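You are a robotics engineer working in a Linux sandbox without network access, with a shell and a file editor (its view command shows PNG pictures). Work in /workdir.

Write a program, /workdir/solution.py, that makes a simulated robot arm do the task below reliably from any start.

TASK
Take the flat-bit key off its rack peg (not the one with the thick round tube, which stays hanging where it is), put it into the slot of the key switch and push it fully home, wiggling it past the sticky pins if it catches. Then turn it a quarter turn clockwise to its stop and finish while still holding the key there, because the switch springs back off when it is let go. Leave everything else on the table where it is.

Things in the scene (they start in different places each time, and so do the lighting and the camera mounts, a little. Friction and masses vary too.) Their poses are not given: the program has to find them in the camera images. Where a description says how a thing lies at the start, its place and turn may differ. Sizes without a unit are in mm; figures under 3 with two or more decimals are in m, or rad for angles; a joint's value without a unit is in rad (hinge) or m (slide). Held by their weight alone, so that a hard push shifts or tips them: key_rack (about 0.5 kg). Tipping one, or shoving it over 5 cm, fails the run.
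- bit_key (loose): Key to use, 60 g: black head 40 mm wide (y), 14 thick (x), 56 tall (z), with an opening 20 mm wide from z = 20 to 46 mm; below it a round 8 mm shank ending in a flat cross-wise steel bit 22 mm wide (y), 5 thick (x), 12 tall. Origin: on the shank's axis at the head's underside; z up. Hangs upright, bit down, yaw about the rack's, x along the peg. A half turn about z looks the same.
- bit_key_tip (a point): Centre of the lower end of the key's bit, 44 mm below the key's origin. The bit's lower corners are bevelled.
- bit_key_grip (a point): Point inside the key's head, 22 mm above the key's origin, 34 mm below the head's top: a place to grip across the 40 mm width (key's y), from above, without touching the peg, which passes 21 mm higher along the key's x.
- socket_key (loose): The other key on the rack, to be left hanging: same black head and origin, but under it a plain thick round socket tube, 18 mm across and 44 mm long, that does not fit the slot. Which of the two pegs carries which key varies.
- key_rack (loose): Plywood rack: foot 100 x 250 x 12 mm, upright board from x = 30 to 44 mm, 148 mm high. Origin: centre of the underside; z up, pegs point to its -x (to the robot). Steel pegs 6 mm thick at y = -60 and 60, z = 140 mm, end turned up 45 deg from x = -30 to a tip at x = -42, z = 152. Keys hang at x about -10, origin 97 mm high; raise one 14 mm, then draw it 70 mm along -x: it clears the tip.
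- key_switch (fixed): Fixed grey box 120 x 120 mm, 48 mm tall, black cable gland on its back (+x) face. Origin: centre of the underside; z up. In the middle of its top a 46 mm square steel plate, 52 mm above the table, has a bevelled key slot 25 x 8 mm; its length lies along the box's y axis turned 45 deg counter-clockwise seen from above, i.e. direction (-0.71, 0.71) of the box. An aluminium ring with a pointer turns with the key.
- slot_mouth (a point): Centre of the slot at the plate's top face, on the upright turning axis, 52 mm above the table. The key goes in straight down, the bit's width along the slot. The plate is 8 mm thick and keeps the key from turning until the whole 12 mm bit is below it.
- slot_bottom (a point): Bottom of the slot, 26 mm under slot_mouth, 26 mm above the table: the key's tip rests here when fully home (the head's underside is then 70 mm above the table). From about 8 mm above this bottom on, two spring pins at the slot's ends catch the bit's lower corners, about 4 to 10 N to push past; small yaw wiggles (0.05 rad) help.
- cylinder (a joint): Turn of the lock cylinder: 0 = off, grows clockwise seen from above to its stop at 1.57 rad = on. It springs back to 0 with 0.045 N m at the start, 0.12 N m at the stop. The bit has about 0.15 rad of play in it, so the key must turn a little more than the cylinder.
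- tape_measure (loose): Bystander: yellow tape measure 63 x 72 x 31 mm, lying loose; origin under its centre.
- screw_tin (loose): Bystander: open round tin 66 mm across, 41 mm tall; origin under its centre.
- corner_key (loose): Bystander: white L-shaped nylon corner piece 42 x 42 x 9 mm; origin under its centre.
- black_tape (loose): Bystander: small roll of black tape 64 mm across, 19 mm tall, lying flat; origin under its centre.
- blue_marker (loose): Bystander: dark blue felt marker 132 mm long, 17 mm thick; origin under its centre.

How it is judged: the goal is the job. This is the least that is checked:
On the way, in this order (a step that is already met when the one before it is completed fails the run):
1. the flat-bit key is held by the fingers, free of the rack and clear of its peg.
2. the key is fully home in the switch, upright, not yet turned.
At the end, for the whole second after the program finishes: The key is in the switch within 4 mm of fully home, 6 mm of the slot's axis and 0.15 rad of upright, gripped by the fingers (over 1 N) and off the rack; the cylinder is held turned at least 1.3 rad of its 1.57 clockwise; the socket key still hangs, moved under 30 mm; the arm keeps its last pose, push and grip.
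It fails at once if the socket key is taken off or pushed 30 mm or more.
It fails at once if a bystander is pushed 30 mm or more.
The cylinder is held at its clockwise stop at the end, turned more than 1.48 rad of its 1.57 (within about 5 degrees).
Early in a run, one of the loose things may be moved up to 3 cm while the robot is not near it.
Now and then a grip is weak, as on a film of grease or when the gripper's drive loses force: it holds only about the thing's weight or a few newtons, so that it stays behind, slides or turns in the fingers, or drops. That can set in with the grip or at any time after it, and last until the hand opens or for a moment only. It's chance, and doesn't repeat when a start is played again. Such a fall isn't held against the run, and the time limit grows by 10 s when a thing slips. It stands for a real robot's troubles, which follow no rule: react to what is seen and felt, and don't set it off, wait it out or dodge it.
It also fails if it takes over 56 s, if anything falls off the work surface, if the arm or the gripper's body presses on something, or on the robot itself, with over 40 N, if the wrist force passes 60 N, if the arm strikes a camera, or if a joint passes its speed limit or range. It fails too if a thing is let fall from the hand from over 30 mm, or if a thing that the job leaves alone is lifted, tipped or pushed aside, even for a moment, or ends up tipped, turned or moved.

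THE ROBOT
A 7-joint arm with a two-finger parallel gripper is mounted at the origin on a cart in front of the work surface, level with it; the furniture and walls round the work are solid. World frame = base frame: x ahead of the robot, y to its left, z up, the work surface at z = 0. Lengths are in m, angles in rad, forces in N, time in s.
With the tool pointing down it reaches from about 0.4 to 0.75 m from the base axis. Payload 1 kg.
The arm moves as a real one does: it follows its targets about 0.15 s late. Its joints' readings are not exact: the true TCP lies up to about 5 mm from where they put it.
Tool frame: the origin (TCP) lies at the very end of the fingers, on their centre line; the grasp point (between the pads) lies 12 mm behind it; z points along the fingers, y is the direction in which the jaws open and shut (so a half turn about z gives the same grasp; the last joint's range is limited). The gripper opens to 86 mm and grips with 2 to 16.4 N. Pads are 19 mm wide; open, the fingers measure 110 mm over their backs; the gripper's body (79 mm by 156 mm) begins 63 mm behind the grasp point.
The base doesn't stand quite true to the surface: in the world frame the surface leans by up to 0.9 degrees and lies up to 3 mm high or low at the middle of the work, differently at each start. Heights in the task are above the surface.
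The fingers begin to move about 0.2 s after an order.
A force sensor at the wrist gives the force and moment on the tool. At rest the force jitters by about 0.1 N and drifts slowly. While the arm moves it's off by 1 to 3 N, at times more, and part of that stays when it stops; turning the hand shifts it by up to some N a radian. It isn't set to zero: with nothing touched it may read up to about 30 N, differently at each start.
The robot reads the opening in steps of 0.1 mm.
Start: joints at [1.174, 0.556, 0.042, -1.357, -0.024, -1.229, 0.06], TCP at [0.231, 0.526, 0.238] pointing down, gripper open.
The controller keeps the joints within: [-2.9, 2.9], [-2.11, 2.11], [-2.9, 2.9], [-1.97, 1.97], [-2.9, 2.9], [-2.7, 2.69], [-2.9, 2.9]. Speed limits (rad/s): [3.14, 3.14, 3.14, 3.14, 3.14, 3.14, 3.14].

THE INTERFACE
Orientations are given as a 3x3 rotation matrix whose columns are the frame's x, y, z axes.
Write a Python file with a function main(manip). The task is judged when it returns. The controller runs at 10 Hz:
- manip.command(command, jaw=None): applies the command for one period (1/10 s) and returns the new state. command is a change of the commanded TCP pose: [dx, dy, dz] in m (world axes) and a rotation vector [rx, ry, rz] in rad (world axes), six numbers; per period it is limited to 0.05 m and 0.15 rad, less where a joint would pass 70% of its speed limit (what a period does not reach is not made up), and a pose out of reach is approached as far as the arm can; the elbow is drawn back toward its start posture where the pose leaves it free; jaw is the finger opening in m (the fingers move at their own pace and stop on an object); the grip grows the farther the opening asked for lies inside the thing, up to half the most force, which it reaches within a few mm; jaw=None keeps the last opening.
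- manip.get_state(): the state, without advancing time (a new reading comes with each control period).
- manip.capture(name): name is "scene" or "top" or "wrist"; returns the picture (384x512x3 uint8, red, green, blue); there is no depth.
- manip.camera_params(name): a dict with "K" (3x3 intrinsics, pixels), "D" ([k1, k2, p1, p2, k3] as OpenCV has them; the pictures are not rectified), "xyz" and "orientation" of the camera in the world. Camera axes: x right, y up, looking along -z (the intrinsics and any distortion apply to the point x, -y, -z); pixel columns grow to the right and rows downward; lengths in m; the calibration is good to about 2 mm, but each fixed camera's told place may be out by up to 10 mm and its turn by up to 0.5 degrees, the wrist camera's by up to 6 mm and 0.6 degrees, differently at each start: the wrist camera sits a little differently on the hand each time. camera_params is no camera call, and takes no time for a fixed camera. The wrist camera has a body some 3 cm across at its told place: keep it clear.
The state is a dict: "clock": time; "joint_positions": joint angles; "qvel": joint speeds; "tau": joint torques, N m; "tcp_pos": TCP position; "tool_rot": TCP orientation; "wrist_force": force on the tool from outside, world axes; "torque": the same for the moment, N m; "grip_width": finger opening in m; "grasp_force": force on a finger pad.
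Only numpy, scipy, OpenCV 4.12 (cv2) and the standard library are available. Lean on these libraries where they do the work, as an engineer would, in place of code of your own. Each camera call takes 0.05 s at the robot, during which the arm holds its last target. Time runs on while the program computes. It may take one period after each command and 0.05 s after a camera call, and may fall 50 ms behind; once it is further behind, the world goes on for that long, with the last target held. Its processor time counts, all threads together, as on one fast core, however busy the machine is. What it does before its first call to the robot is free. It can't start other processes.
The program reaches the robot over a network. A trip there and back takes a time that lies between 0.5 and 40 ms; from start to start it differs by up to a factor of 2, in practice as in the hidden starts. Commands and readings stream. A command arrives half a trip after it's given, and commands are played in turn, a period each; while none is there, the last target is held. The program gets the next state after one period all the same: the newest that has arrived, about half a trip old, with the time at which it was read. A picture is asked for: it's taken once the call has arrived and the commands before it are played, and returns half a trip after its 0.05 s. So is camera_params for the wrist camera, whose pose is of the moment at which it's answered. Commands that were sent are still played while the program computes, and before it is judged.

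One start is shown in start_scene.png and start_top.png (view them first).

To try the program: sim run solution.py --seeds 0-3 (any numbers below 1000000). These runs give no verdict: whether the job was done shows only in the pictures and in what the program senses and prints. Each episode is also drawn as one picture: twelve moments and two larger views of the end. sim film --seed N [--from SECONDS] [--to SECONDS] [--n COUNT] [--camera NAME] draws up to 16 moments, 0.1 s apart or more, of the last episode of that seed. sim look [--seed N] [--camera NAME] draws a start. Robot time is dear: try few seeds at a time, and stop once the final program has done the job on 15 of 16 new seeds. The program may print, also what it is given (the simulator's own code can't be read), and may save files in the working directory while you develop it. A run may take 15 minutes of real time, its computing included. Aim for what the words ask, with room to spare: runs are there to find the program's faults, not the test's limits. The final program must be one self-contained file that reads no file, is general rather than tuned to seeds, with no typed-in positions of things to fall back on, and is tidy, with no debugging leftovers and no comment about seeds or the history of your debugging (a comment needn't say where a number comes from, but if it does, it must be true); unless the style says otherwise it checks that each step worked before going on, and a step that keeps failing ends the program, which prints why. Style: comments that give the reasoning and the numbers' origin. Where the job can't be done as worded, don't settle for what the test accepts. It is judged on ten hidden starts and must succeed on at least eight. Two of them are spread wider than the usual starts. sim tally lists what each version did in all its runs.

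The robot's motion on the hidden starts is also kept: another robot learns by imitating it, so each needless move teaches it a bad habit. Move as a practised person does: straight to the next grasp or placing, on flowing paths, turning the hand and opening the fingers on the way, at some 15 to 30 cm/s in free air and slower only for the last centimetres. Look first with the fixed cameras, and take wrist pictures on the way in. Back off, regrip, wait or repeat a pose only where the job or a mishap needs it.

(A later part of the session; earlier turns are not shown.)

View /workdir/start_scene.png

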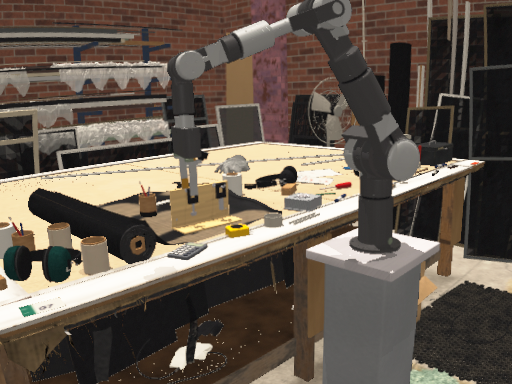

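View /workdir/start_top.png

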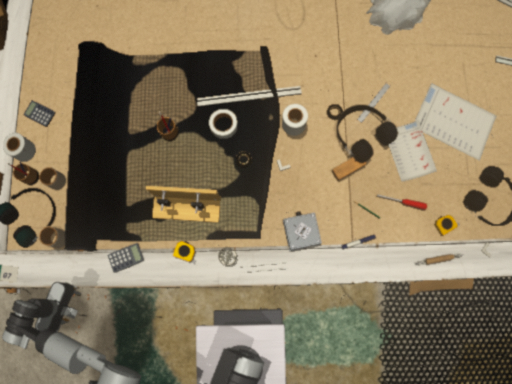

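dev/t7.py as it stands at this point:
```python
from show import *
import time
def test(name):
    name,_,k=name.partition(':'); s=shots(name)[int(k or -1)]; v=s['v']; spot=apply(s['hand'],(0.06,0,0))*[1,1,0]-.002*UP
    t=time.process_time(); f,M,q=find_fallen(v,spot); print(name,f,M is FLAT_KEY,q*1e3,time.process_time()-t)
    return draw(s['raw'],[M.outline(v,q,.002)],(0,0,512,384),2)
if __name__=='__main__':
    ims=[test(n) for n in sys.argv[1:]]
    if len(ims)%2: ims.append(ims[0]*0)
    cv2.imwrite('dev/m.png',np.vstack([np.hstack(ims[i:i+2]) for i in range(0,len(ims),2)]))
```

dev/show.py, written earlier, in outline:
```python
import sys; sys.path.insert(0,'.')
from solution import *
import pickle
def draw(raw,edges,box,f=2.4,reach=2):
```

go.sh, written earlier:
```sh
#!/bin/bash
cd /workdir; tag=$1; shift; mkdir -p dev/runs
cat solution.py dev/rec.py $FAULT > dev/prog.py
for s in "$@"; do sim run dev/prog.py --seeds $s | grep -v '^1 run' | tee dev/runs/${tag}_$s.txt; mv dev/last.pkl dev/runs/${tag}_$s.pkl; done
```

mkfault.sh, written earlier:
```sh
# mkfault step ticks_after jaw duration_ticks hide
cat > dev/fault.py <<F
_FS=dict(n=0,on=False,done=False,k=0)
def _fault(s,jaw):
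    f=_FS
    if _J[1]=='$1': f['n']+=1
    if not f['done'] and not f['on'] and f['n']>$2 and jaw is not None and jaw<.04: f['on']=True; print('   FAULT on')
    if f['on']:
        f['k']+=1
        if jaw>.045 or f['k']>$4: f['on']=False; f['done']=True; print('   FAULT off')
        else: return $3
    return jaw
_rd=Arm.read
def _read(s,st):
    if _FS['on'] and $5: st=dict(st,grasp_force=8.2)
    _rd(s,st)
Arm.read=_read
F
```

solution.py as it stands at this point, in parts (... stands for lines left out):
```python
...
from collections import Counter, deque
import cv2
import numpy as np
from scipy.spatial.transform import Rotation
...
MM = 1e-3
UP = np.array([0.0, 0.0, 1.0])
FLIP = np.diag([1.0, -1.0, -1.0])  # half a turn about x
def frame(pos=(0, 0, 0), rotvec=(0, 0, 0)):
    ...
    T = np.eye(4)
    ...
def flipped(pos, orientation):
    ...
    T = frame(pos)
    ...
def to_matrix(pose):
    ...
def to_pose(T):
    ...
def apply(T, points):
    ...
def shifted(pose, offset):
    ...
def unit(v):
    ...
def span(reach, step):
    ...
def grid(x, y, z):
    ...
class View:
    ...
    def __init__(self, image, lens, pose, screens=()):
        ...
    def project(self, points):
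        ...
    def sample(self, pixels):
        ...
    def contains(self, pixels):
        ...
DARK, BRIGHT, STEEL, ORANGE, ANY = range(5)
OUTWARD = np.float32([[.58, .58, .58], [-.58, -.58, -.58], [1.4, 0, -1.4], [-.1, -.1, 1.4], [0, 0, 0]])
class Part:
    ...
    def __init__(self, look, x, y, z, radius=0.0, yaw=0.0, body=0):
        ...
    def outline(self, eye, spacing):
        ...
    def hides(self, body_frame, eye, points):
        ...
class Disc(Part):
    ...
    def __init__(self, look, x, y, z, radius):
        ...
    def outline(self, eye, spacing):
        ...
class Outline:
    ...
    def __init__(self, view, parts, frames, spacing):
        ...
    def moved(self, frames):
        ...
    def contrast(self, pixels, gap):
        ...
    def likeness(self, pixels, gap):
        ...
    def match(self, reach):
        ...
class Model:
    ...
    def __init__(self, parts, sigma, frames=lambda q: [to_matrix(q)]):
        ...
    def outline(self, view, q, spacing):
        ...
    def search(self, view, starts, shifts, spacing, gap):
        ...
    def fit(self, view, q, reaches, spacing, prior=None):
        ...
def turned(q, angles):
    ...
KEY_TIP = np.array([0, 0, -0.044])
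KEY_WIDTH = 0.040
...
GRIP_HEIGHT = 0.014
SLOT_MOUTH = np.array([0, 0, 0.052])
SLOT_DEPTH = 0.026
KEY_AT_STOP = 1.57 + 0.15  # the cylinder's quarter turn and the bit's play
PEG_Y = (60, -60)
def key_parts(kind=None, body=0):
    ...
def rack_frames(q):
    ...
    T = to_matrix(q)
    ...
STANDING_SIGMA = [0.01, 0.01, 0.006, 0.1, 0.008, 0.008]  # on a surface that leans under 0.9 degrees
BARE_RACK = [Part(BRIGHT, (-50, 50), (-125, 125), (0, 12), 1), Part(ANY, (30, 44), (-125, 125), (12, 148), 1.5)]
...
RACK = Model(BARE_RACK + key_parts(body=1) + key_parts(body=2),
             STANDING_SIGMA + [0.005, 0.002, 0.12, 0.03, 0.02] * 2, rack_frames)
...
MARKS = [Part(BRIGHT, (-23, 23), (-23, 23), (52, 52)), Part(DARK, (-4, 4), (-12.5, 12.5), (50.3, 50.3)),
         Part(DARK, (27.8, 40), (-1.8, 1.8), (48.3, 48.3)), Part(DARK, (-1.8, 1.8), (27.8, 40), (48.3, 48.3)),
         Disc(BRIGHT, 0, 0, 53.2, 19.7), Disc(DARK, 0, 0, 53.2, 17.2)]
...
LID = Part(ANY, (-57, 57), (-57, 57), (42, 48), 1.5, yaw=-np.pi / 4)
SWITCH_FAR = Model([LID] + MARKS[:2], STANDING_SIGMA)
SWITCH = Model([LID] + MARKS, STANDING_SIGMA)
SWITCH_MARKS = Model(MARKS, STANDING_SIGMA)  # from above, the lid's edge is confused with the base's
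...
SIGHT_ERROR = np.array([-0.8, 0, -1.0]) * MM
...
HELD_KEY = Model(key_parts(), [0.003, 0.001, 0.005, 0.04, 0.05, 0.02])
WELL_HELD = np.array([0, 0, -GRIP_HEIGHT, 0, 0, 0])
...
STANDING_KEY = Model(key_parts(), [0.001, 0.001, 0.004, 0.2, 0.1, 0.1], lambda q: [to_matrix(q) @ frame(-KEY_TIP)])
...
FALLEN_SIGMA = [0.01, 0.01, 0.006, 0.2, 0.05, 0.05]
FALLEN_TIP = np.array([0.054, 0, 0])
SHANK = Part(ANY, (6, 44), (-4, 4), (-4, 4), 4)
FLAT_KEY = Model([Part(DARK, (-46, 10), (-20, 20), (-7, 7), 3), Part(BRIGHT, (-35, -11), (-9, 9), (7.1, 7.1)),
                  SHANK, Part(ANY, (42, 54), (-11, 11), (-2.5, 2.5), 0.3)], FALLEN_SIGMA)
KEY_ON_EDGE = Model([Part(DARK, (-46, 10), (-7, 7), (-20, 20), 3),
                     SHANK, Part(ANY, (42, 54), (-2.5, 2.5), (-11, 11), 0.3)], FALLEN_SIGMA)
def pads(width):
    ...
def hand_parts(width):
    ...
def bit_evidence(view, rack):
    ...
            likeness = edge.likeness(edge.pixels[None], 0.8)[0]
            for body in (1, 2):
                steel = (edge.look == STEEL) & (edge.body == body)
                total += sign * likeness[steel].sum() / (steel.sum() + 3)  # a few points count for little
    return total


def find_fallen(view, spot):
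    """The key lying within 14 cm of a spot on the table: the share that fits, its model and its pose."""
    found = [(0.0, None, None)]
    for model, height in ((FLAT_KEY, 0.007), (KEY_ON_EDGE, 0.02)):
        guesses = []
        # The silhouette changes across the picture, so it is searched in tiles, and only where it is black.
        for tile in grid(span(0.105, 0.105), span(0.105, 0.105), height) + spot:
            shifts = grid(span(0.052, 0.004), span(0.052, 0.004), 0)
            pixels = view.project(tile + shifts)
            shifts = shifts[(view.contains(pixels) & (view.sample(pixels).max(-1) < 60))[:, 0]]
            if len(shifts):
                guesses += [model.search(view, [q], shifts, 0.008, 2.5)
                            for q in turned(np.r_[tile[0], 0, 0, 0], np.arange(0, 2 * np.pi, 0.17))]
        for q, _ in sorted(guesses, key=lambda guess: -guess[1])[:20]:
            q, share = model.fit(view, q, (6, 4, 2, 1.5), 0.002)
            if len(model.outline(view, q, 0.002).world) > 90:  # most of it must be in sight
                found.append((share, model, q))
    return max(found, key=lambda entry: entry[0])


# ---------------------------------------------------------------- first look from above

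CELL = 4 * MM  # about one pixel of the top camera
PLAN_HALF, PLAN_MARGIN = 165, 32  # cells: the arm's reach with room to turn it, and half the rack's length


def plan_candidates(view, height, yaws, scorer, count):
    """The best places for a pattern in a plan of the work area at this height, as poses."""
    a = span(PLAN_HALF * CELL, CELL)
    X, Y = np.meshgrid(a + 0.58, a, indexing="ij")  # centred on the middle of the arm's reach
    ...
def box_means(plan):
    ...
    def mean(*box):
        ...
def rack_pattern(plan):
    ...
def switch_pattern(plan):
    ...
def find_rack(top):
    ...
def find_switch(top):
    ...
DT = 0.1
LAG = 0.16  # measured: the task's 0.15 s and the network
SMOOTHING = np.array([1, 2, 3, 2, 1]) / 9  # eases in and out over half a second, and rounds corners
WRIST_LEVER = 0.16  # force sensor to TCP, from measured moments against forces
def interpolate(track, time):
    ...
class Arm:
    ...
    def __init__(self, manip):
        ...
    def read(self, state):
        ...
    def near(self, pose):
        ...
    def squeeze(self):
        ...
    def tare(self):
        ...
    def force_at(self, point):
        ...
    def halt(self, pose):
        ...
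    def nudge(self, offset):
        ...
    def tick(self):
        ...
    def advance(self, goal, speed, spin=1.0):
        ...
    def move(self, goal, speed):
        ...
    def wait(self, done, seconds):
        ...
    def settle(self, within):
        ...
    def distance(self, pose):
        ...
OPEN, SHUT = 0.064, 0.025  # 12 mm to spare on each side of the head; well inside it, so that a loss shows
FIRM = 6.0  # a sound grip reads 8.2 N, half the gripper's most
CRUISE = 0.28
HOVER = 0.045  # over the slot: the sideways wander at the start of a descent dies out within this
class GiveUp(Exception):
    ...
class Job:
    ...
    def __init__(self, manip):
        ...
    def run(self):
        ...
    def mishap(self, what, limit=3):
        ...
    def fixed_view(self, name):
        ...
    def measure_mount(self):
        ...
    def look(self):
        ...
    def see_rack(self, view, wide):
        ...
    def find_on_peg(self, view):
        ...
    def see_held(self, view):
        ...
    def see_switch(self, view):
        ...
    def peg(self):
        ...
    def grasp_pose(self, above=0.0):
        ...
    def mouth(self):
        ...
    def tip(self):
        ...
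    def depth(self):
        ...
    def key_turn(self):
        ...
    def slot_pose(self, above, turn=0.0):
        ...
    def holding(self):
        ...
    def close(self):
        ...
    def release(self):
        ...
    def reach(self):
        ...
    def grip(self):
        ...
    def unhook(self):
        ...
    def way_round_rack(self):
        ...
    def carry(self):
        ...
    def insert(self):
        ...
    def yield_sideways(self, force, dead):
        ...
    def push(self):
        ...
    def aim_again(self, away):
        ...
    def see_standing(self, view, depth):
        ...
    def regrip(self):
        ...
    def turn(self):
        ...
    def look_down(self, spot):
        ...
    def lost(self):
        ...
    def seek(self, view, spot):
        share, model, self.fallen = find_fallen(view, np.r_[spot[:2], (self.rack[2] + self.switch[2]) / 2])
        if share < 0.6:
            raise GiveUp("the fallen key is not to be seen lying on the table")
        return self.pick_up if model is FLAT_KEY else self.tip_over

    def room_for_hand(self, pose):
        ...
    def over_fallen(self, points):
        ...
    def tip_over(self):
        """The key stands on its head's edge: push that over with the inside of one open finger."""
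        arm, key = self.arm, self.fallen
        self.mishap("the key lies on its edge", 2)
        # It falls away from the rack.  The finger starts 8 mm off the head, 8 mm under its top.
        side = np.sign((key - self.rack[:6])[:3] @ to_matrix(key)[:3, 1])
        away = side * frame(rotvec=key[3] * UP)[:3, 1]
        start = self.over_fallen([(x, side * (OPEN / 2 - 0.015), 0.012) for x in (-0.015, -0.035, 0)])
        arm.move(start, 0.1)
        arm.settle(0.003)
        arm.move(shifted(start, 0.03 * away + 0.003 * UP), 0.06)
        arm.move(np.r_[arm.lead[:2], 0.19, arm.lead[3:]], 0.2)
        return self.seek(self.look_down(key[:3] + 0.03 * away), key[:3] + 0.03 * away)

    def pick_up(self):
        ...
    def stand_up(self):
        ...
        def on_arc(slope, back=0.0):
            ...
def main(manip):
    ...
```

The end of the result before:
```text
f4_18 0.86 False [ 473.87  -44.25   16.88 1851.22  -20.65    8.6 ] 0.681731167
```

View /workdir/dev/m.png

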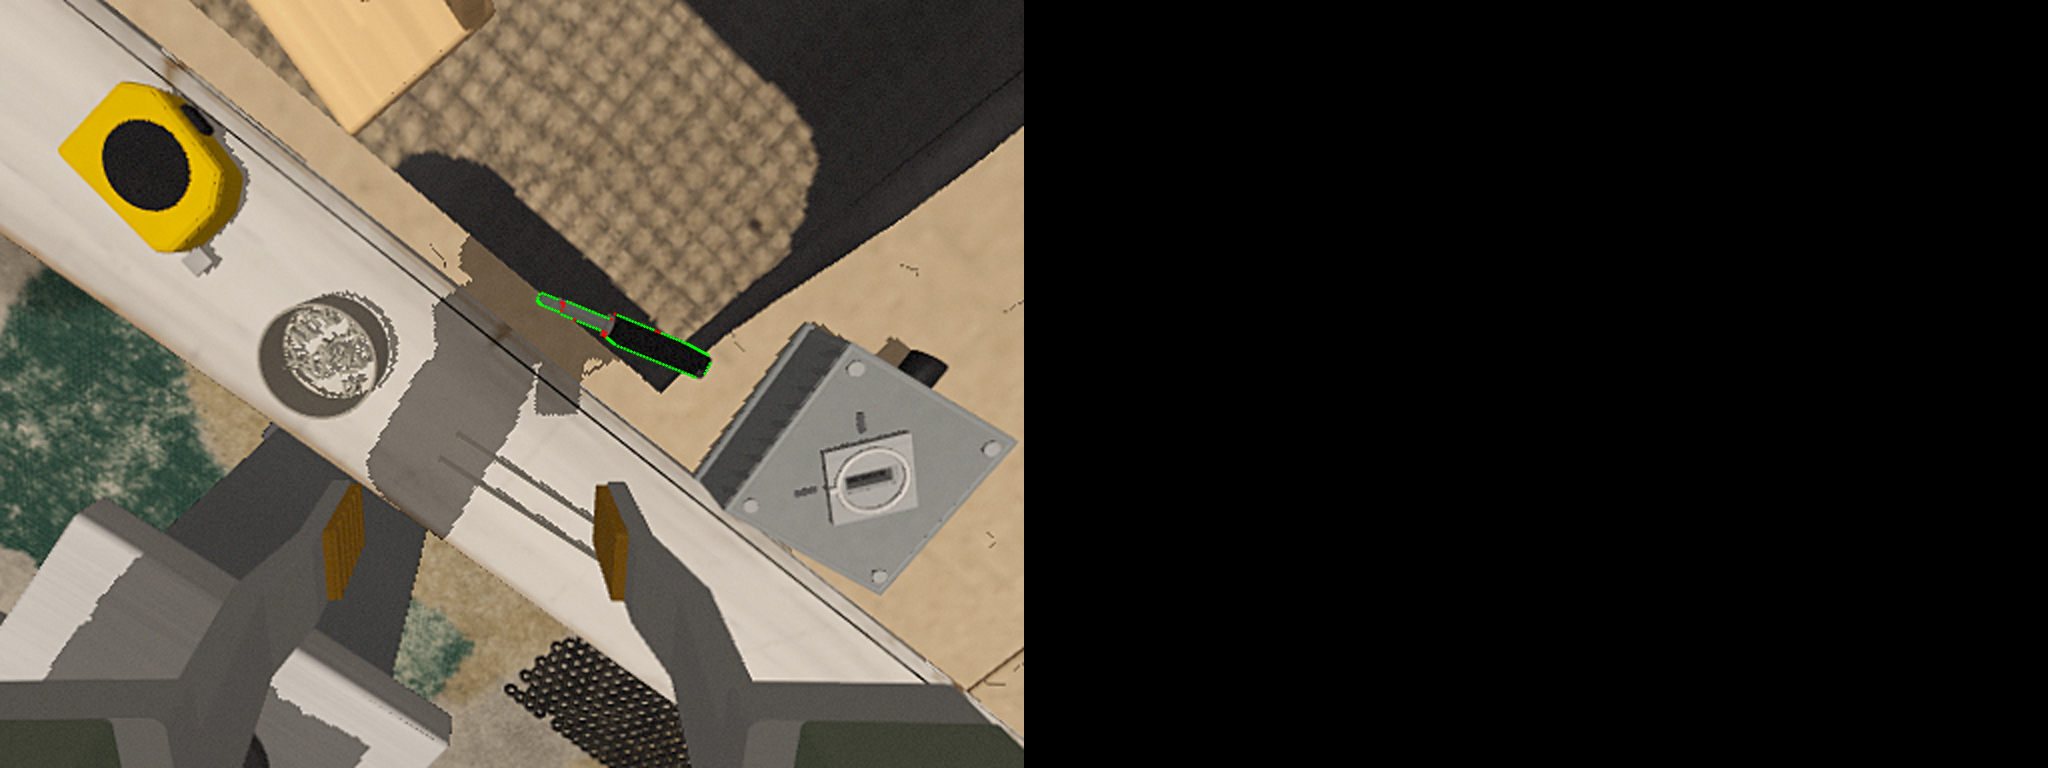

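```bash
cd /workdir; python3 - <<'E'
s=open('solution.py').read()
def rep(a,b):
    global s
    assert s.count(a)==1,(a,s.count(a)); s=s.replace(a,b)
def between(a,b,new):
    global s
    i=s.index(a); j=s.index(b,i); s=s[:i]+new+s[j:]
between("        # It falls away from the rack.","        start = self.over_fallen",'''        # It is to fall away from the table's front edge, unless it could not be gripped there.
        across = frame(rotvec=key[3] * UP)[:3, 1]
        side = np.sign(across[0])
        landing = np.r_[key[:2] + 0.03 * side * across[:2], key[2] - 0.018]
        if not any(self.room_for_hand(np.r_[landing, key[3] + turn, 0, 0]) for turn in (0, np.pi)):
            side = -side
        away = side * across
        # The finger starts 8 mm off the head and 8 mm under its top.
''')
open('solution.py','w').write(s)
E
cat > dev/t.sh <<'E'
tag=$1; seed=$2; shift; shift; bash dev/mkfault.sh "$@"; FAULT=dev/fault.py dev/go.sh $tag $seed | grep -v 'drawn\|rack True'
E
bash dev/t.sh f4 18 carry 12 0.042 4 0;  bash dev/t.sh f4 19 carry 8 0.042 4 0
```

```text
seed 18: ran (38.66 s, 1.91 s of it while the program computed)
  peaks (forces smoothed over 0.04 s; joint_speed as a share of its limit): {'wrist_N': 15.04, 'joint_speed': 0.33}
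  printed:
    top [ 0.54  0.25  0.   -0.26] [ 0.5  -0.18  0.    0.95] ev 0.70 0.22
    0.24 > reach
    2.17 > grip
       3.80 held 0.97 [ -0.09  -0.02 -12.97  -0.43  -6.67   1.09] 0.01
    3.80 > unhook
       4.47 held 0.97 [ -0.1   -0.01 -13.01  -0.28  -7.09   1.3 ] 0.0
    5.07 > carry
       FAULT on
       FAULT off
    6.97 > lost
    7.0 s: the key is out of the hand
       8.22 seek g [505.68 -74.52  16.43 -70.36  -6.87  39.16] 0.79
    8.22 > tip_over
    8.2 s: the key lies on its edge
       13.78 seek g [ 489.03  -42.44    3.56 1814.17    1.13   26.92] 1.06
    13.78 > pick_up
    19.71 > stand_up
       26.07 held 1.0 [ 10.48  -0.17 -20.46  -6.03 -66.96  -1.18] 0.04
    26.07 > carry
       26.24 held 0.99 [ 10.49  -0.2  -20.36  -5.53 -65.63  -1.66] 0.01
       26.24 switch True 0.9 [ 496.6  -196.16   -1.03  940.62] [-47.13 -49.15  35.83] 2.352 0.02
    28.54 > insert
       29.41 held 1.0 [ 10.56  -0.12 -20.18  -5.94 -63.03  -1.19] 0.0
       29.41 switch True 0.87 [ 496.5  -196.12   -1.13  939.15] [ 1.55  3.63 21.99] -0.004 0.01
    30.41 > push
       32.48 held 1.0 [ 10.69   0.01 -20.04  -1.25 -69.85   2.46] 0.0
       32.48 switch True 0.92 [ 496.54 -196.23   -1.4   937.96] [  0.27  -0.54 -25.87] -0.006 0.01
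    32.48 > regrip
       32.93 standing 1.0 [  0.6   -0.2  -25.96  -0.45  -2.11  -2.96] 0.05
       33.80 standing 1.0 [  0.52  -0.08 -26.11  -1.54  -4.23  -2.24] 0.06
       34.32 held 1.0 [  0.99  -0.37 -13.23  -2.95  -2.45 -14.72] 0.01
       34.32 switch True 0.94 [ 496.58 -196.13   -1.5   938.28] [  0.01  -0.33 -25.81] 0.002 0.01
    34.32 > push
       34.78 held 1.0 [  0.97  -0.05 -12.92  -2.98  -3.15  -0.01] 0.0
       34.78 switch True 0.93 [ 496.47 -196.14   -1.63  938.6 ] [  0.08  -0.58 -25.92] 0.002 0.01
    34.78 > turn
       37.35 held 1.0 [  0.55  -0.02 -12.8   16.43  -1.23   3.35] 0.01
       37.35 switch True 0.96 [ 496.51 -195.96   -1.49  941.25] [ -0.1   -0.09 -25.8 ] 1.719 0.01
    37.4 s: the key is held at the stop, turned 1.72 rad
seed 19: ran (14.75 s, 0.93 s of it while the program computed)
  peaks (forces smoothed over 0.04 s; joint_speed as a share of its limit): {'wrist_N': 3.98, 'joint_speed': 0.28}
  printed:
    top [ 0.57  0.25  0.   -0.26] [ 0.59 -0.16  0.    0.71] ev 0.67 0.32
    0.28 > reach
    2.20 > grip
       3.92 held 0.96 [  0.37   0.05 -10.81 -13.17 -10.07   6.66] 0.01
    3.92 > unhook
       4.59 held 0.97 [  0.26  -0.06 -14.41  -7.04  -9.4    1.85] 0.01
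    4.6 s: the key slid in the fingers on its peg
       4.65 held 0.97 [  0.32  -0.07 -14.39  -7.06 -10.24   1.44] 0.01
       6.81 on peg True 0.03
    6.81 > grip
       8.34 held 0.95 [ -0.6    0.38 -13.     3.23  -4.77  20.86] 0.01
    8.34 > unhook
       9.11 held 0.97 [ -0.47   0.38 -13.07   2.35  -9.14  20.86] 0.01
    9.71 > carry
       FAULT on
       FAULT off
    11.21 > lost
    11.2 s: the key is out of the hand
       12.67 seek g [ 582.78  219.21    4.15 3893.37  -18.5     8.8 ] 0.84
    12.67 > pick_up
    Stopped: the fallen key lies too near the rack or the switch to be gripped.
```

```bash
cd /workdir; python3 dev/t7.py f4_19 f4_18:5; sim film --seed 18 --from 18 --to 33 --n 16 --camera wrist
```

View /workdir/dev/m.png

```text
f4_19 0.6355140186915887 False [ 565.83  216.73   10.99 1294.67  -88.21  -81.58] 0.9046456129999999
f4_18 0.7474747474747475 True [ 488.97  -42.41    2.96 1813.99   -0.43   24.1 ] 1.0576815330000002
picture: /workdir/pics/part_1_18.png
```

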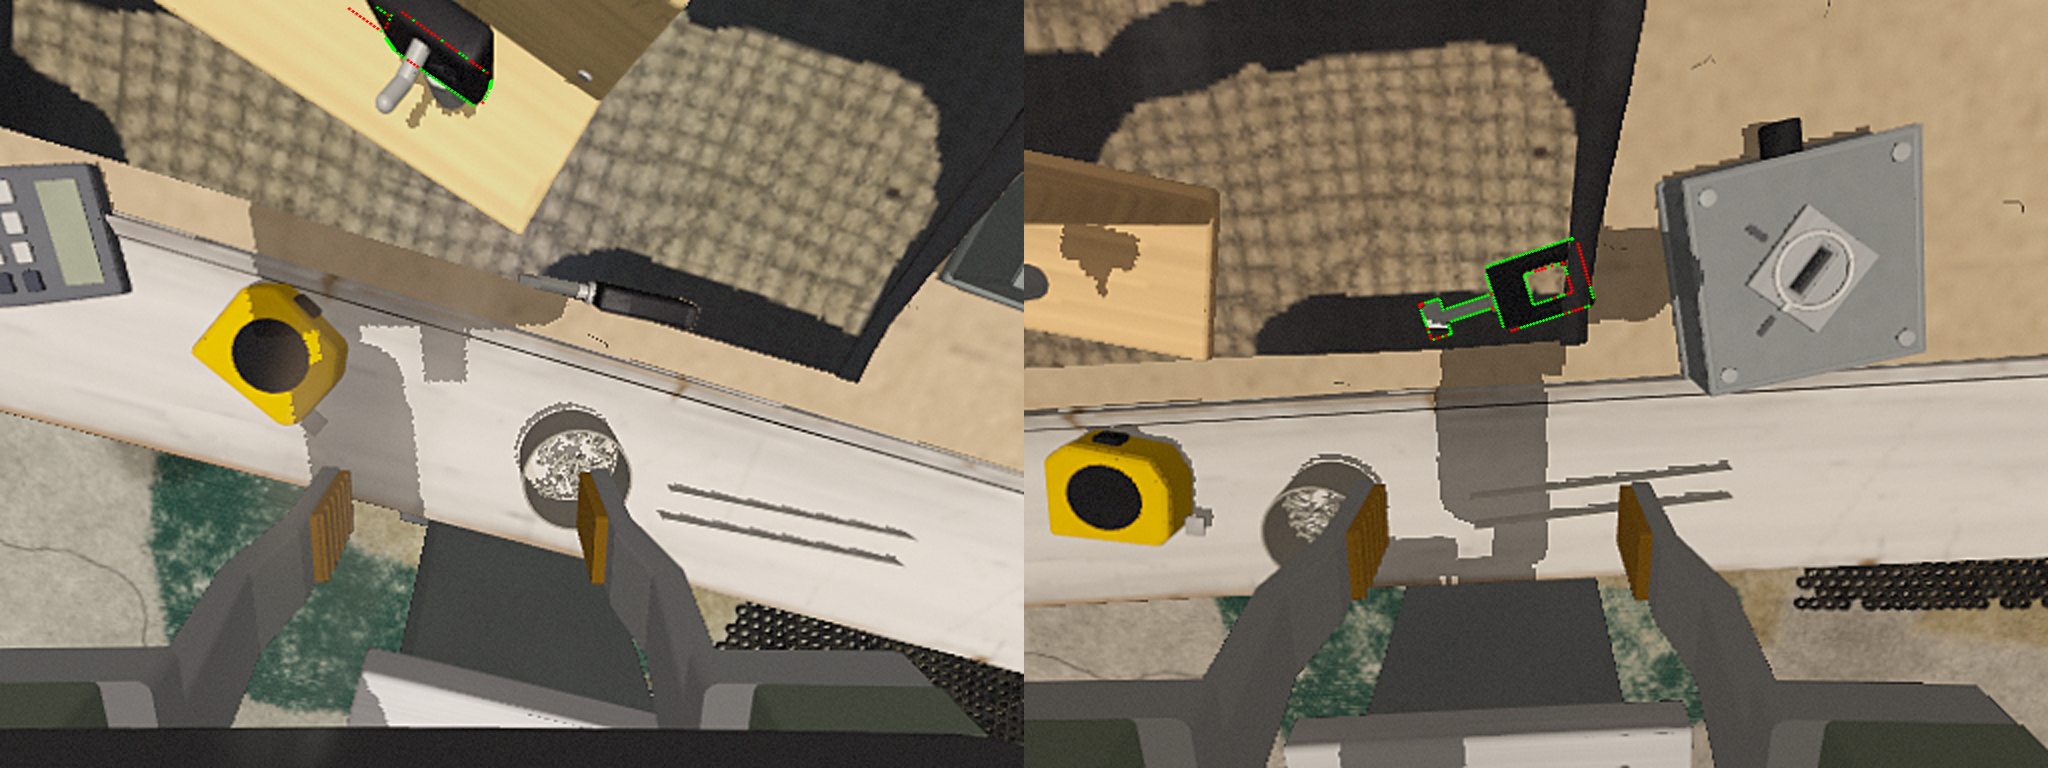

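```bash
cd /workdir; python3 - <<'E'
s=open('solution.py').read()
def rep(a,b):
    global s
    assert s.count(a)==1,(a,s.count(a)); s=s.replace(a,b)
def between(a,b,new):
    global s
    i=s.index(a); j=s.index(b,i); s=s[:i]+new+s[j:]
between("def find_fallen","\n\n# ---------------------------------------------------------------- first look",'''def black(view, points):
    """Which points are in sight and look as dark as a key's head (it reads up to 50 in full light)."""
    pixels, flat = view.project(points), points.reshape(-1, 3)
    hidden = np.any([part.hides(T, view.eye, flat) for part, T in view.screens], 0).reshape(points.shape[:2])
    return view.contains(pixels) & ~hidden & (view.sample(pixels).max(-1) < 60)


def colours_fit(view, model, q):
    """From 0 to 1: is the head black where it should be, and the shank grey and lighter than it?"""
    T, (_, y, z) = to_matrix(q), model.parts[0].half
    head = apply(T, grid([-0.041, -0.005, 0.005], span(y - 0.005, y - 0.005), z))
    shank = view.sample(view.project(apply(T, grid(np.arange(0.018, 0.053, 0.004), 0, 0.002))))[:, 0]
    lighter = shank.mean(-1) > np.median(view.sample(view.project(head))) + 25
    grey = np.ptp(shank, axis=-1) < 0.2 * shank.max(-1)
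    return black(view, head).mean() * (lighter & grey).mean()


def find_fallen(view, spot):
    """The key lying within 15 cm of a spot on the table: how well it fits, its model and its pose."""
    found = [(0.0, None, None)]
    for model, height in ((FLAT_KEY, 0.007), (KEY_ON_EDGE, 0.02)):
        guesses = []
        # The silhouette changes across the picture, so it is searched in tiles, and only where it is black.
        for tile in grid(span(0.105, 0.105), span(0.105, 0.105), height) + spot:
            shifts = grid(span(0.052, 0.004), span(0.052, 0.004), 0)
            shifts = shifts[black(view, tile + shifts)[:, 0]]
            for start in turned(np.r_[tile[0], 0, 0, 0], np.arange(0, 2 * np.pi, 0.17)):
                along = frame(rotvec=start[3] * UP)[:3, 0]
                fitting = shifts[black(view, tile + shifts - 0.04 * along).ravel()
                                 & ~black(view, tile + shifts + 0.025 * along).ravel()] if len(shifts) else []
                if len(fitting):
                    q, score = model.search(view, [start], fitting, 0.008, 2.5)
                    guesses.append((score * (colours_fit(view, model, q) + 0.3), q))
        for _, q in sorted(guesses, key=lambda guess: -guess[0])[:20]:
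            q, share = model.fit(view, q, (6, 4, 2, 1.5), 0.002)
            found.append((share * colours_fit(view, model, q), model, q))
    return max(found, key=lambda entry: entry[0])
''')
rep("""        share, model, self.fallen = find_fallen(""","""        frames, other = rack_frames(self.rack), 2 - self.peg()
        view.screens += [(part, frames[part.body]) for part in BARE_RACK[1:] + key_parts("tube", other)]
        view.screens.append((LID, to_matrix(self.switch)))
        share, model, self.fallen = find_fallen(""")
rep("""        if share < 0.6:
            raise GiveUp("the fallen""","""        if share < 0.35:
            raise GiveUp("the fallen""")
open('solution.py','w').write(s)
s=open('dev/t7.py').read()
s=s.replace("    t=time","    r=[x['rack'] for x in shots(name) if 'rack' in x][-1]; F=rack_frames(r); v.screens+=[(p,F[p.body]) for p in BARE_RACK[1:]+key_parts('tube',1)+key_parts('tube',2)]\n    t=time")
open('dev/t7.py','w').write(s)
E
python3 dev/t7.py f4_19 f4_18:4 f4_18:5 f4_18:6
```

View /workdir/dev/m.png

View /workdir/pics/part_1_18.png

```text
f4_19 0.4899328859060403 False [ 477.88   99.16   16.91 1680.02    4.7    19.03] 0.9655688880000001
f4_18 0.6363636363636364 True [ 489.49  -44.41    2.21 1811.6    19.79   -4.37] 1.238791854
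f4_18 0.7474747474747475 True [ 488.97  -42.41    2.96 1813.99   -0.43   24.1 ] 1.659701381
f4_18 0.6528497409326425 True [ 489.17  -42.06    4.81 1813.81  -17.18  -16.19] 1.3965735339999998
```

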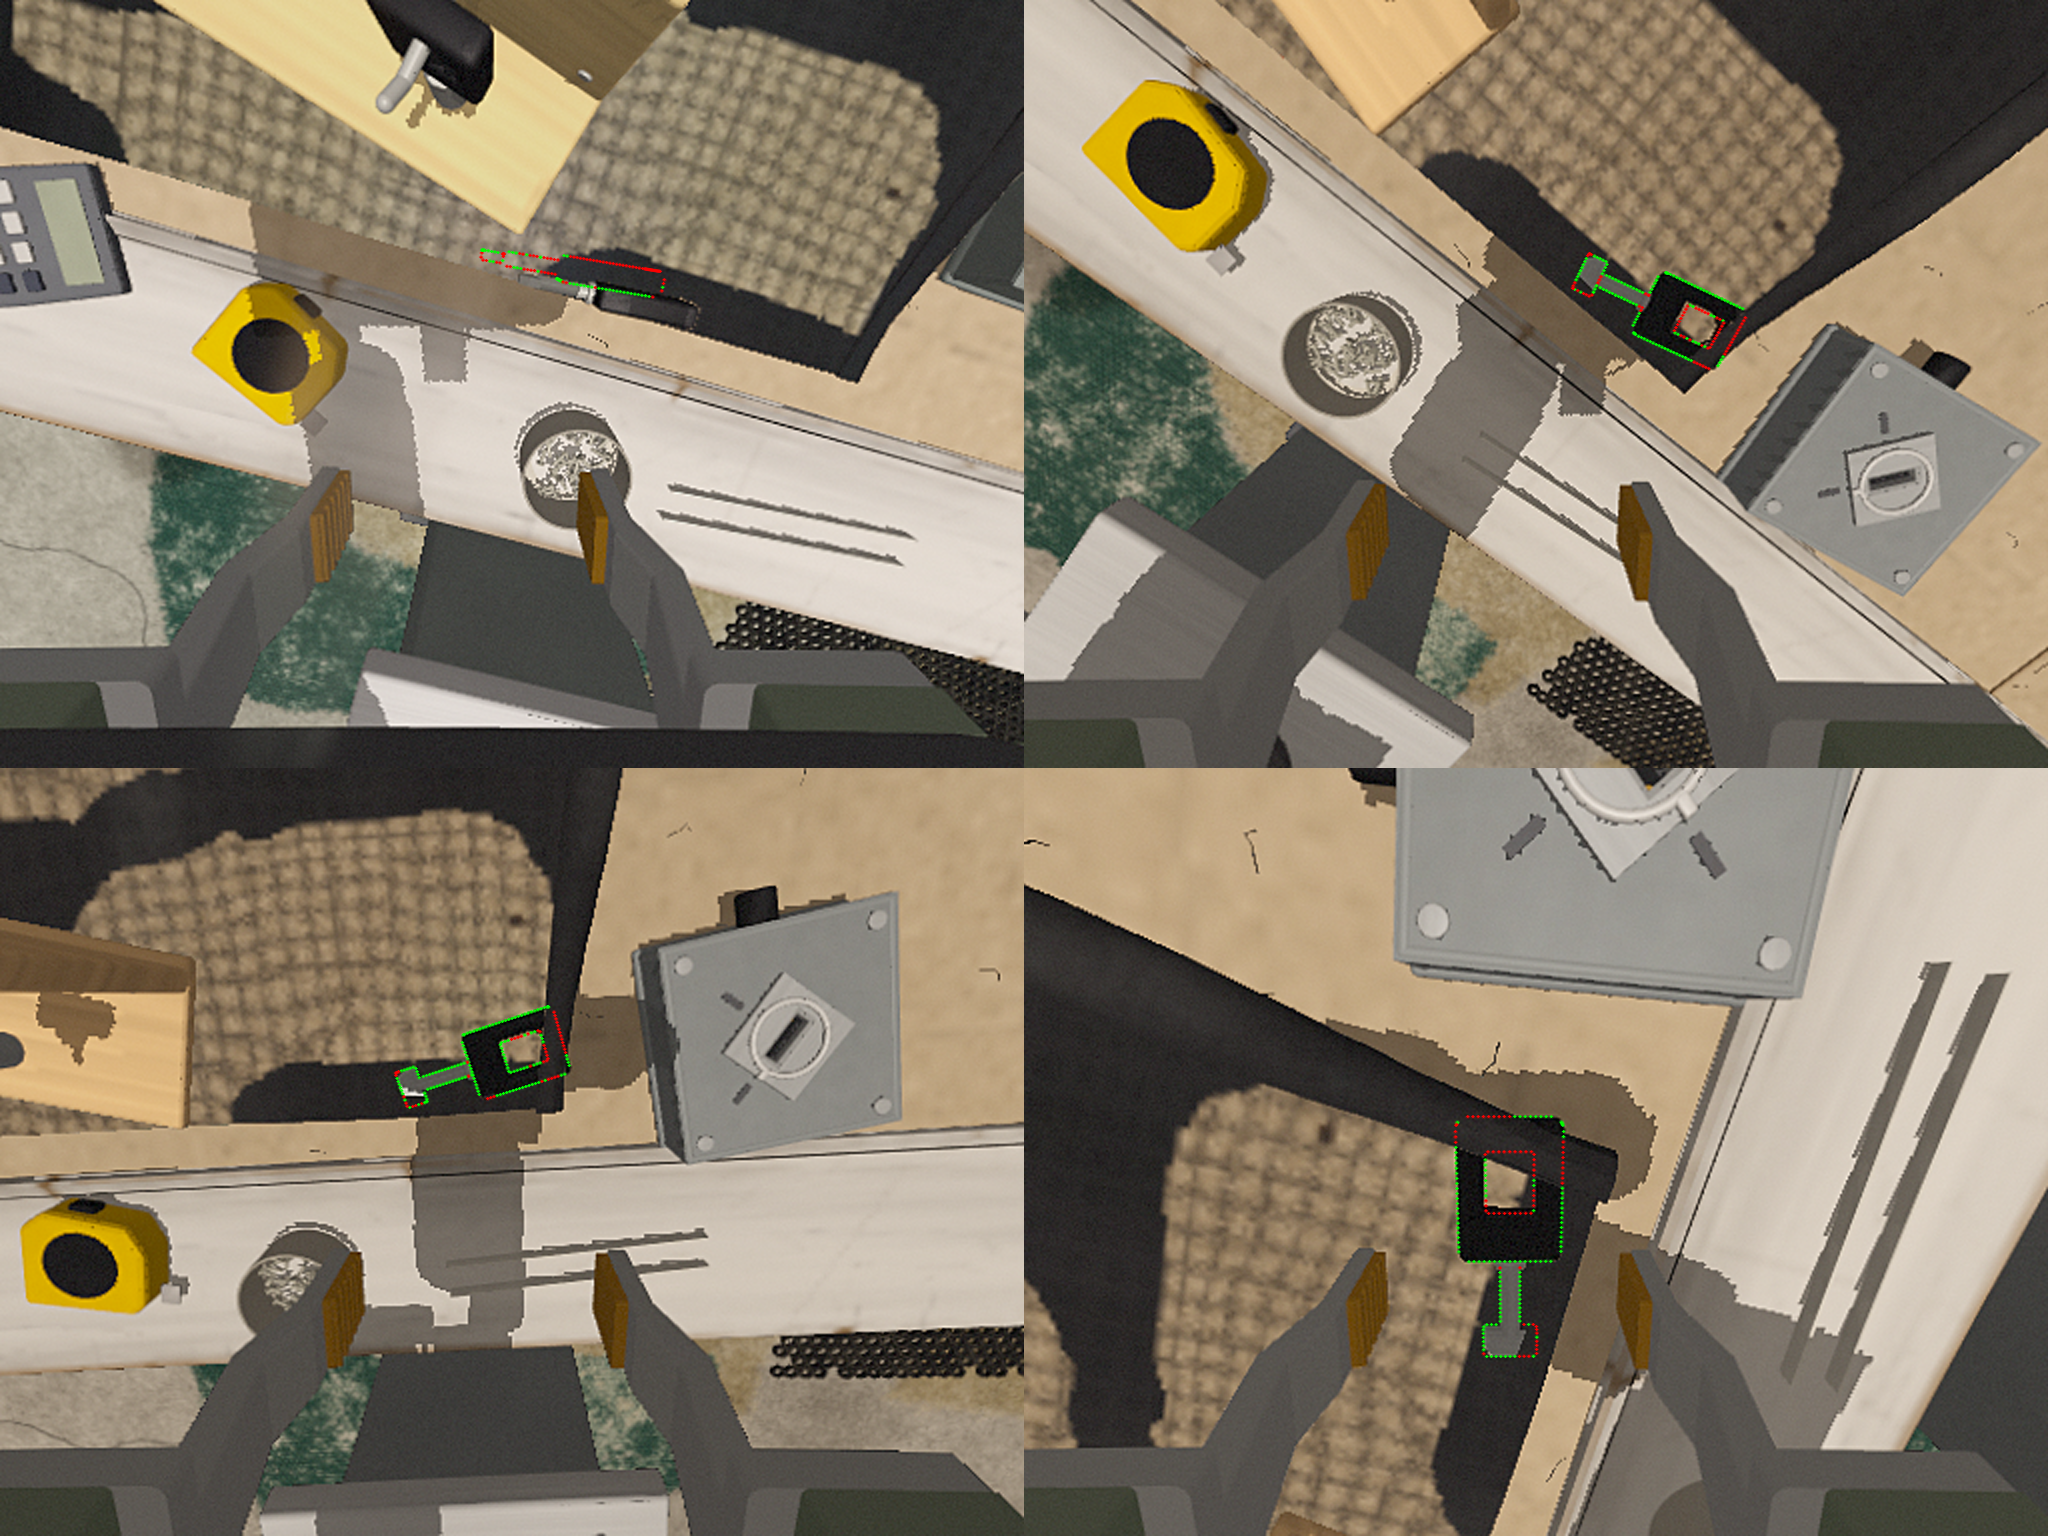

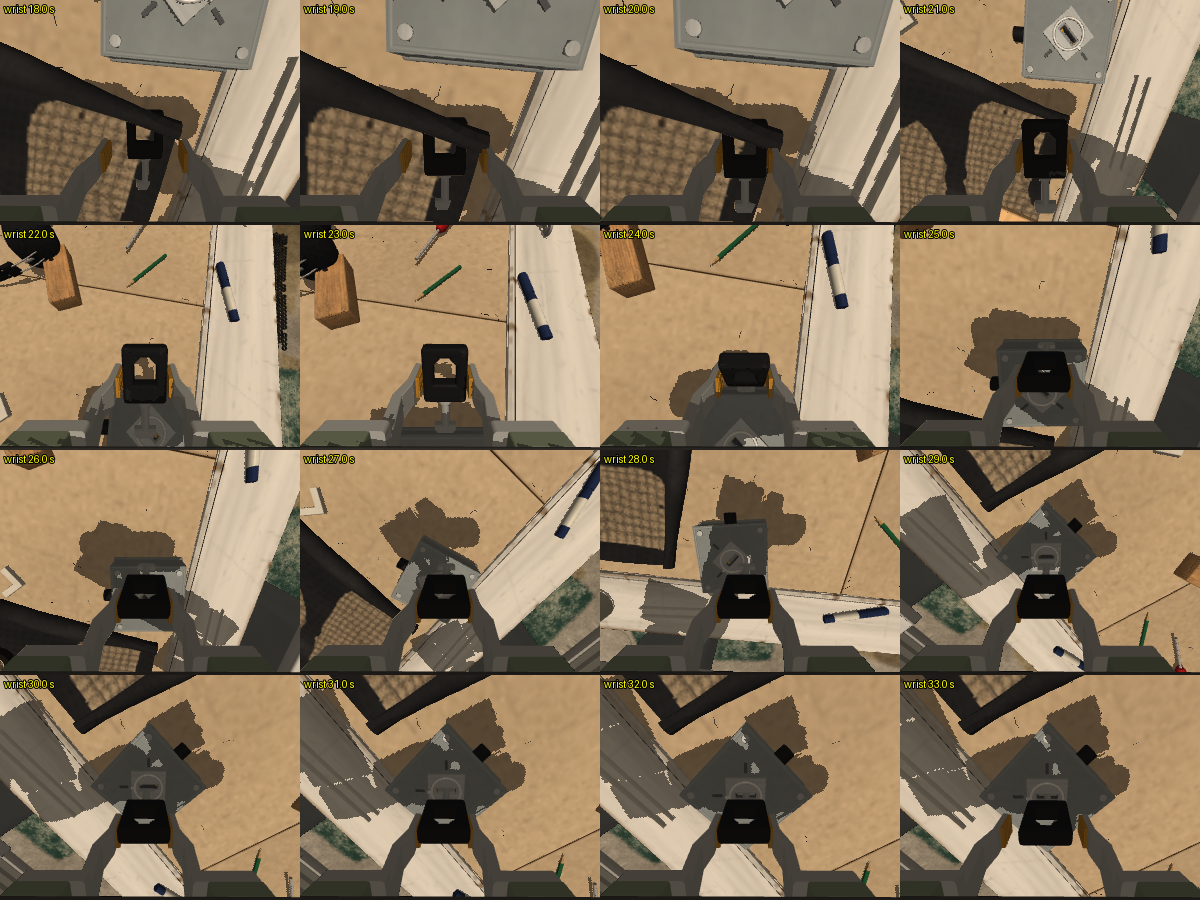

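```bash
cd /workdir; cat > dev/t8.py <<'E'
from show import *
s=shots('f4_19')[-1]; v=s['v']
def at(u,w,z):
    K=v.lens['K']; d=v.pose[:3,:3]@[(u-K[0,2])/K[0,0],(w-K[1,2])/K[0,0],1]; return v.eye+d*(z-v.eye[2])/d[2]
a=at(303,148,.018); b=at(262,140,.018); q=np.r_[a,np.arctan2(*(b-a)[[1,0]]),0,0]
M=KEY_ON_EDGE
q,f=M.fit(v,q,(6,4,2,1.5),.002); print(q*1e3,f,colours_fit(v,M,q),M.search(v,[q],grid(0,0,0),.008,2.5)[1])
T=to_matrix(q); print(v.sample(v.project(apply(T,grid([-0.041, -0.005, 0.005],[-.002,0,.002],.02))))[:,0]); print(v.sample(v.project(apply(T, grid(np.arange(0.018, 0.053, 0.004), 0, 0.002))))[:,0])
cv2.imwrite('dev/m.png',draw(s['raw'],[M.outline(v,q,.002)],(230,110,140,70),8))
E
python3 dev/t8.py
```

View /workdir/dev/m.png

```text
[ 468.4    75.41   17.39 1625.54  -18.39   -8.  ] 0.8791946308724832 0.0 0.7131575
[[70.08 65.11 65.57]
 [73.83 69.59 69.03]
 [88.24 83.7  82.75]
 [68.04 64.29 64.18]
 [80.97 76.95 75.94]
 [86.76 81.43 80.71]
 [68.75 64.85 64.68]
 [88.81 84.15 83.09]
 [93.79 87.68 86.31]]
[[188.   182.77 174.02]
 [123.71 120.49 112.69]
 [125.2  121.19 112.76]
 [124.65 120.75 114.02]
 [126.59 122.87 115.52]
 [125.99 122.67 115.19]
 [123.3  119.96 112.21]
 [124.95 121.   115.17]
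 [120.87 115.95 109.48]]
```

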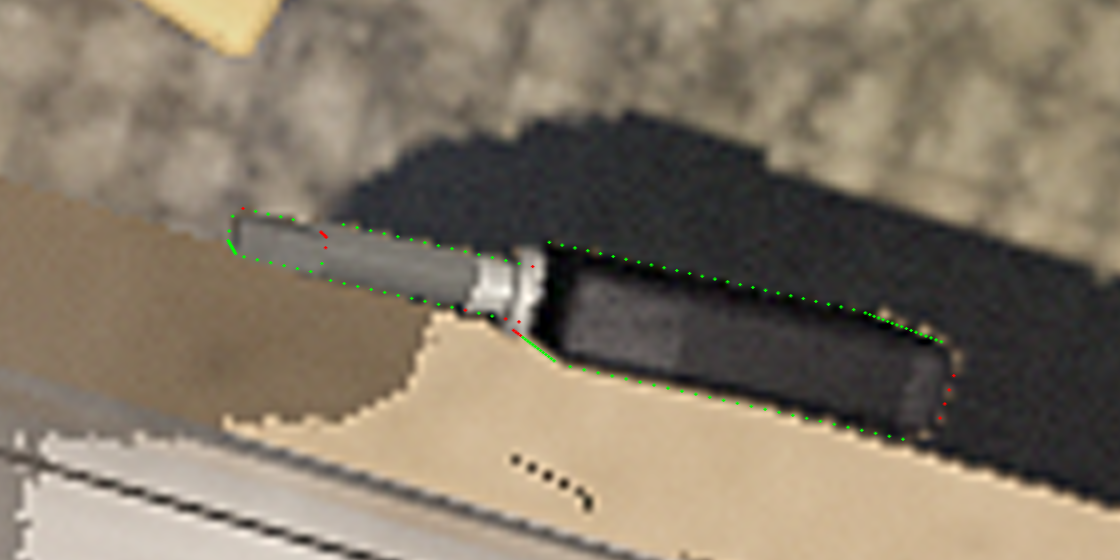

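```bash
cd /workdir; python3 - <<'E'
s=open('solution.py').read()
def rep(a,b):
    global s
    assert s.count(a)==1,(a,s.count(a)); s=s.replace(a,b)
def between(a,b,new):
    global s
    i=s.index(a); j=s.index(b,i); s=s[:i]+new+s[j:]
between("def black(view","\n\n# ---------------------------------------------------------------- first look",'''def colours_fit(view, model, poses):
    """For each (position, yaw) of the fallen key, from 0 to 1: is the head black where it should be
    (with glare it reads up to 95), and the shank grey and lighter than it?"""
    _, y, z = model.parts[0].half
    head = grid([-0.041, -0.005, 0.005], span(y - 0.005, y - 0.005), z)[:, 0]
    shank = grid(np.arange(0.02, 0.053, 0.006), 0, 0.002)[:, 0]
    head, shank = (view.sample(view.project(poses[0] + apply(frame(rotvec=poses[1] * UP), p))) for p in (head, shank))
    black = (head.max(-1) < 100) & (np.ptp(head, axis=-1) < 14)
    grey = (shank[..., 1] > head[..., 1].mean(1)[:, None] + 25) & (np.ptp(shank, axis=-1) < 0.2 * shank.max(-1))
    return black.mean(1) * grey.mean(1)


def find_fallen(view, spot):
    """The key lying within 15 cm of a spot on the table: how well it fits, its model and its pose."""
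    found = [(0.0, None, None)]
    for model, height in ((FLAT_KEY, 0.007), (KEY_ON_EDGE, 0.02)):
        guesses = []
        # The silhouette changes across the picture, so it is searched in tiles, where the colours allow it.
        for tile in grid(span(0.105, 0.105), span(0.105, 0.105), height) + spot:
            shifts = grid(span(0.052, 0.004), span(0.052, 0.004), 0)
            pixels = view.project(tile + shifts)
            hidden = np.any([part.hides(T, view.eye, tile + shifts[:, 0]) for part, T in view.screens], 0)
            shifts = shifts[~hidden & (view.contains(pixels) & (view.sample(pixels).max(-1) < 100))[:, 0]]
            for yaw in np.arange(0, 2 * np.pi, 0.15) if len(shifts) else []:
                fitting = shifts[colours_fit(view, model, (tile + shifts, yaw)) > 0.35]
                if len(fitting):
                    guesses.append(model.search(view, [np.r_[tile[0], yaw, 0, 0]], fitting, 0.008, 2.5))
        for q, _ in sorted(guesses, key=lambda guess: -guess[1])[:20]:
            q, share = model.fit(view, q, (6, 4, 2, 1.5), 0.002)
            found.append((share * colours_fit(view, model, (q[None, None, :3], q[3]))[0], model, q))
    return max(found, key=lambda entry: entry[0])
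''')
s=s.replace("def colours_fit(view, model, poses):","def colours_fit(view, model, places, yaw):").replace("For each (position, yaw) of the fallen key, from 0 to 1","For each place of the fallen key, from 0 to 1").replace("poses[0] + apply(frame(rotvec=poses[1] * UP), p)","places + apply(frame(rotvec=yaw * UP), p)").replace("(tile + shifts, yaw))","tile + shifts, yaw)").replace("(q[None, None, :3], q[3]))","q[None, None, :3], q[3])")
open('solution.py','w').write(s)
E
python3 dev/t7.py f4_19 f4_18:4 f4_18:5 f4_18:6
bash dev/t.sh f4 19 carry 8 0.042 4 0;  bash dev/t.sh f4 20 carry 15 0.042 4 0;  bash dev/t.sh f4 21 carry 3 0.042 4 0
```

```text
f4_19 0.4429530201342282 False [ 478.15  101.07   20.86 1688.51   -4.45    0.46] 0.7165533930000001
f4_18 0.6345177664974619 True [ 489.51  -44.43    0.57 1812.74   18.18    1.17] 0.882891965
f4_18 0.7525252525252525 True [ 488.97  -42.4     2.94 1813.97   -1.58   23.95] 1.0140668389999998
f4_18 0.6424870466321243 True [ 489.17  -42.05    4.8  1813.96  -16.96  -16.12] 0.8542144330000006
seed 19: ran (33.81 s, 1.53 s of it while the program computed)
  peaks (forces smoothed over 0.04 s; joint_speed as a share of its limit): {'wrist_N': 16.34, 'joint_speed': 0.35}
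  printed:
    top [ 0.57  0.25  0.   -0.26] [ 0.59 -0.16  0.    0.71] ev 0.67 0.28
    0.28 > reach
    2.24 > grip
       3.97 held 0.95 [  0.35   0.13 -10.89 -15.58 -10.71   8.34] 0.0
    3.97 > unhook
       4.63 held 0.97 [  0.37   0.06 -10.9  -11.21 -11.88   7.11] 0.0
    5.13 > carry
       FAULT on
       FAULT off
    6.63 > lost
    6.6 s: the key is out of the hand
       8.09 seek g [ 470.41   84.73   21.62 1534.87    1.73   82.62] 0.64
    8.09 > tip_over
    8.1 s: the key lies on its edge
       13.74 seek g [ 443.85   76.66    3.79 1678.66   40.38   25.76] 0.7
    13.74 > pick_up
    18.16 > stand_up
       25.23 held 0.76 [  4.33  -0.46 -37.4    2.05 320.06  -6.94] 0.03
    25.23 > carry
       25.39 held 0.74 [  4.42  -0.78 -36.79  -6.32 319.56 -15.16] 0.02
       25.39 switch True 0.63 [ 585.47 -174.65   -2.25  725.19] [-36.53 -46.04  23.72] -0.758 0.03
    26.24 > insert
       27.10 held 0.76 [  4.4   -1.12 -36.77  -3.83 321.58 -20.55] 0.02
       27.10 switch True 0.56 [ 585.89 -174.8    -1.73  724.65] [-2.56 -0.73 24.75] 0.001 0.01
    27.80 > push
       29.67 held 0.75 [  4.42  -1.46 -36.64  -6.54 320.02 -28.32] 0.03
       29.67 switch True 0.62 [ 585.82 -175.01   -3.21  726.57] [  0.2   -0.11 -31.56] 0.004 0.0
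    29.67 > regrip
       30.13 standing 0.6 None 0.04
    30.13 > lost
    30.1 s: the key is out of the hand
       31.50 standing 0.62 [ -0.01  -0.81 -17.93 159.18  93.38 -26.49] 0.01
    32.40 > regrip
       32.46 standing 0.29 None 0.04
    32.46 > lost
    32.5 s: the key is out of the hand
    Stopped: the key is out of the hand, 3 times.
seed 20: ran (43.42 s, 1.93 s of it while the program computed)
  peaks (forces smoothed over 0.04 s; joint_speed as a share of its limit): {'wrist_N': 14.45, 'joint_speed': 0.4}
  printed:
    top [0.45 0.15 0.   0.03] [ 0.51 -0.35  0.    0.99] ev 0.44 0.21
    0.26 > reach
    2.12 > grip
       3.76 held 0.89 [  0.28  -0.21 -14.1    4.77   2.68  -7.6 ] 0.01
    3.76 > unhook
       4.52 held 0.88 [  0.28  -0.25 -14.14   7.39   3.07  -8.62] 0.01
    5.02 > carry
       FAULT on
       FAULT off
    7.22 > lost
    7.2 s: the key is out of the hand
       8.58 seek g [ 452.67 -206.16   21.72 1947.4     5.38    5.23] 0.82
    8.58 > tip_over
    8.6 s: the key lies on its edge
       14.56 seek g [ 480.57 -196.65    5.6  1954.32   43.2     2.48] 0.77
    14.56 > pick_up
    19.36 > stand_up
       25.92 held 1.0 [  -1.04    0.07  -22.76    1.52 -273.56    2.04] 0.03
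    25.92 > carry
       26.48 held 0.99 [  -1.      0.11  -22.67    1.01 -272.55    3.13] 0.01
       26.48 switch True 0.95 [ 513.81 -343.81    0.28  996.57] [-39.53 -38.31  46.18] -0.566 0.02
    26.98 > insert
       27.75 held 0.99 [  -1.      0.08  -22.76   -0.75 -274.06    3.05] 0.0
       27.75 switch True 0.79 [ 513.4  -343.98    0.88  995.11] [-5.53  3.14 24.13] 0.007 0.0
    28.45 > push
    29.6 s: the bit caught on the way in
       29.71 held 0.97 [  -0.86    0.18  -22.59   -3.17 -277.42    6.19] 0.0
       29.71 switch True 0.73 [ 513.54 -343.8     0.6   994.49] [ -0.63  -0.28 -10.7 ] 0.000 0.01
    30.71 > push
    31.6 s: the bit caught on the way in
       31.68 held 0.99 [  -0.57    0.27  -22.37   -0.03 -287.4     8.46] 0.0
       31.68 switch True 0.71 [ 513.52 -343.79    0.65  994.45] [ -0.85  -1.31 -10.55] -0.005 0.01
    32.67 > push
    34.1 s: the bit caught on the way in
       34.14 held 0.99 [  -1.02    0.26  -22.4     0.48 -276.58    7.47] 0.0
       34.14 switch True 0.69 [ 513.59 -343.7     0.68  994.82] [  1.6   -1.34 -10.6 ] -0.004 0.01
    35.14 > push
       37.10 held 0.96 [  -0.9     0.23  -22.34   -0.81 -279.25    6.72] 0.0
       37.10 switch True 0.78 [ 513.7  -343.58    0.65  995.33] [  0.36  -0.35 -26.08] 0.002 0.01
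    37.10 > regrip
       37.56 standing 0.98 [  0.5   -0.13 -25.71   9.21   9.03  -5.29] 0.04
       38.73 standing 1.0 [  0.47  -0.13 -26.3    3.21  12.05  -4.2 ] 0.04
       39.19 held 0.98 [ -2.     0.04 -15.6   -0.22  13.3    0.66] 0.01
       39.19 switch True 0.84 [ 513.62 -343.34    0.33  995.19] [ -0.34  -0.43 -25.91] 0.005 0.01
    39.19 > push
       39.55 held 0.98 [ -0.98   0.09 -15.32  -1.09 -16.84   3.06] 0.0
       39.55 switch True 0.83 [ 513.6  -343.28    0.4   995.56] [  0.12  -0.47 -26.05] 0.009 0.01
    39.55 > turn
       42.12 held 0.99 [  0.39  -0.03 -14.74  23.27   7.15   2.04] 0.01
       42.12 switch True 0.95 [ 513.59 -342.74    0.53  996.63] [  0.12  -0.21 -25.76] 1.722 0.0
    42.1 s: the key is held at the stop, turned 1.72 rad
seed 21: ran (15.36 s, 1.87 s of it while the program computed)
  peaks (forces smoothed over 0.04 s; joint_speed as a share of its limit): {'wrist_N': 4.36, 'joint_speed': 0.23}
  printed:
    top [ 0.6   0.28  0.   -0.23] [ 0.53 -0.25  0.    0.59] ev 0.51 0.25
    0.28 > reach
    2.21 > grip
       3.84 held 0.97 [ -0.08  -0.4  -12.15   0.26  12.44 -18.1 ] 0.01
    3.84 > unhook
       4.51 held 0.95 [ -0.01  -0.37 -12.    -0.35  13.96 -17.92] 0.0
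    5.11 > carry
       FAULT on
       FAULT off
    6.11 > lost
    6.1 s: the key is out of the hand
       7.67 seek g [387.31 390.01  17.52 478.72   6.4    9.13] 0.76
    7.67 > tip_over
    7.7 s: the key lies on its edge
    Stopped: the fallen key is not to be seen lying on the table.
```

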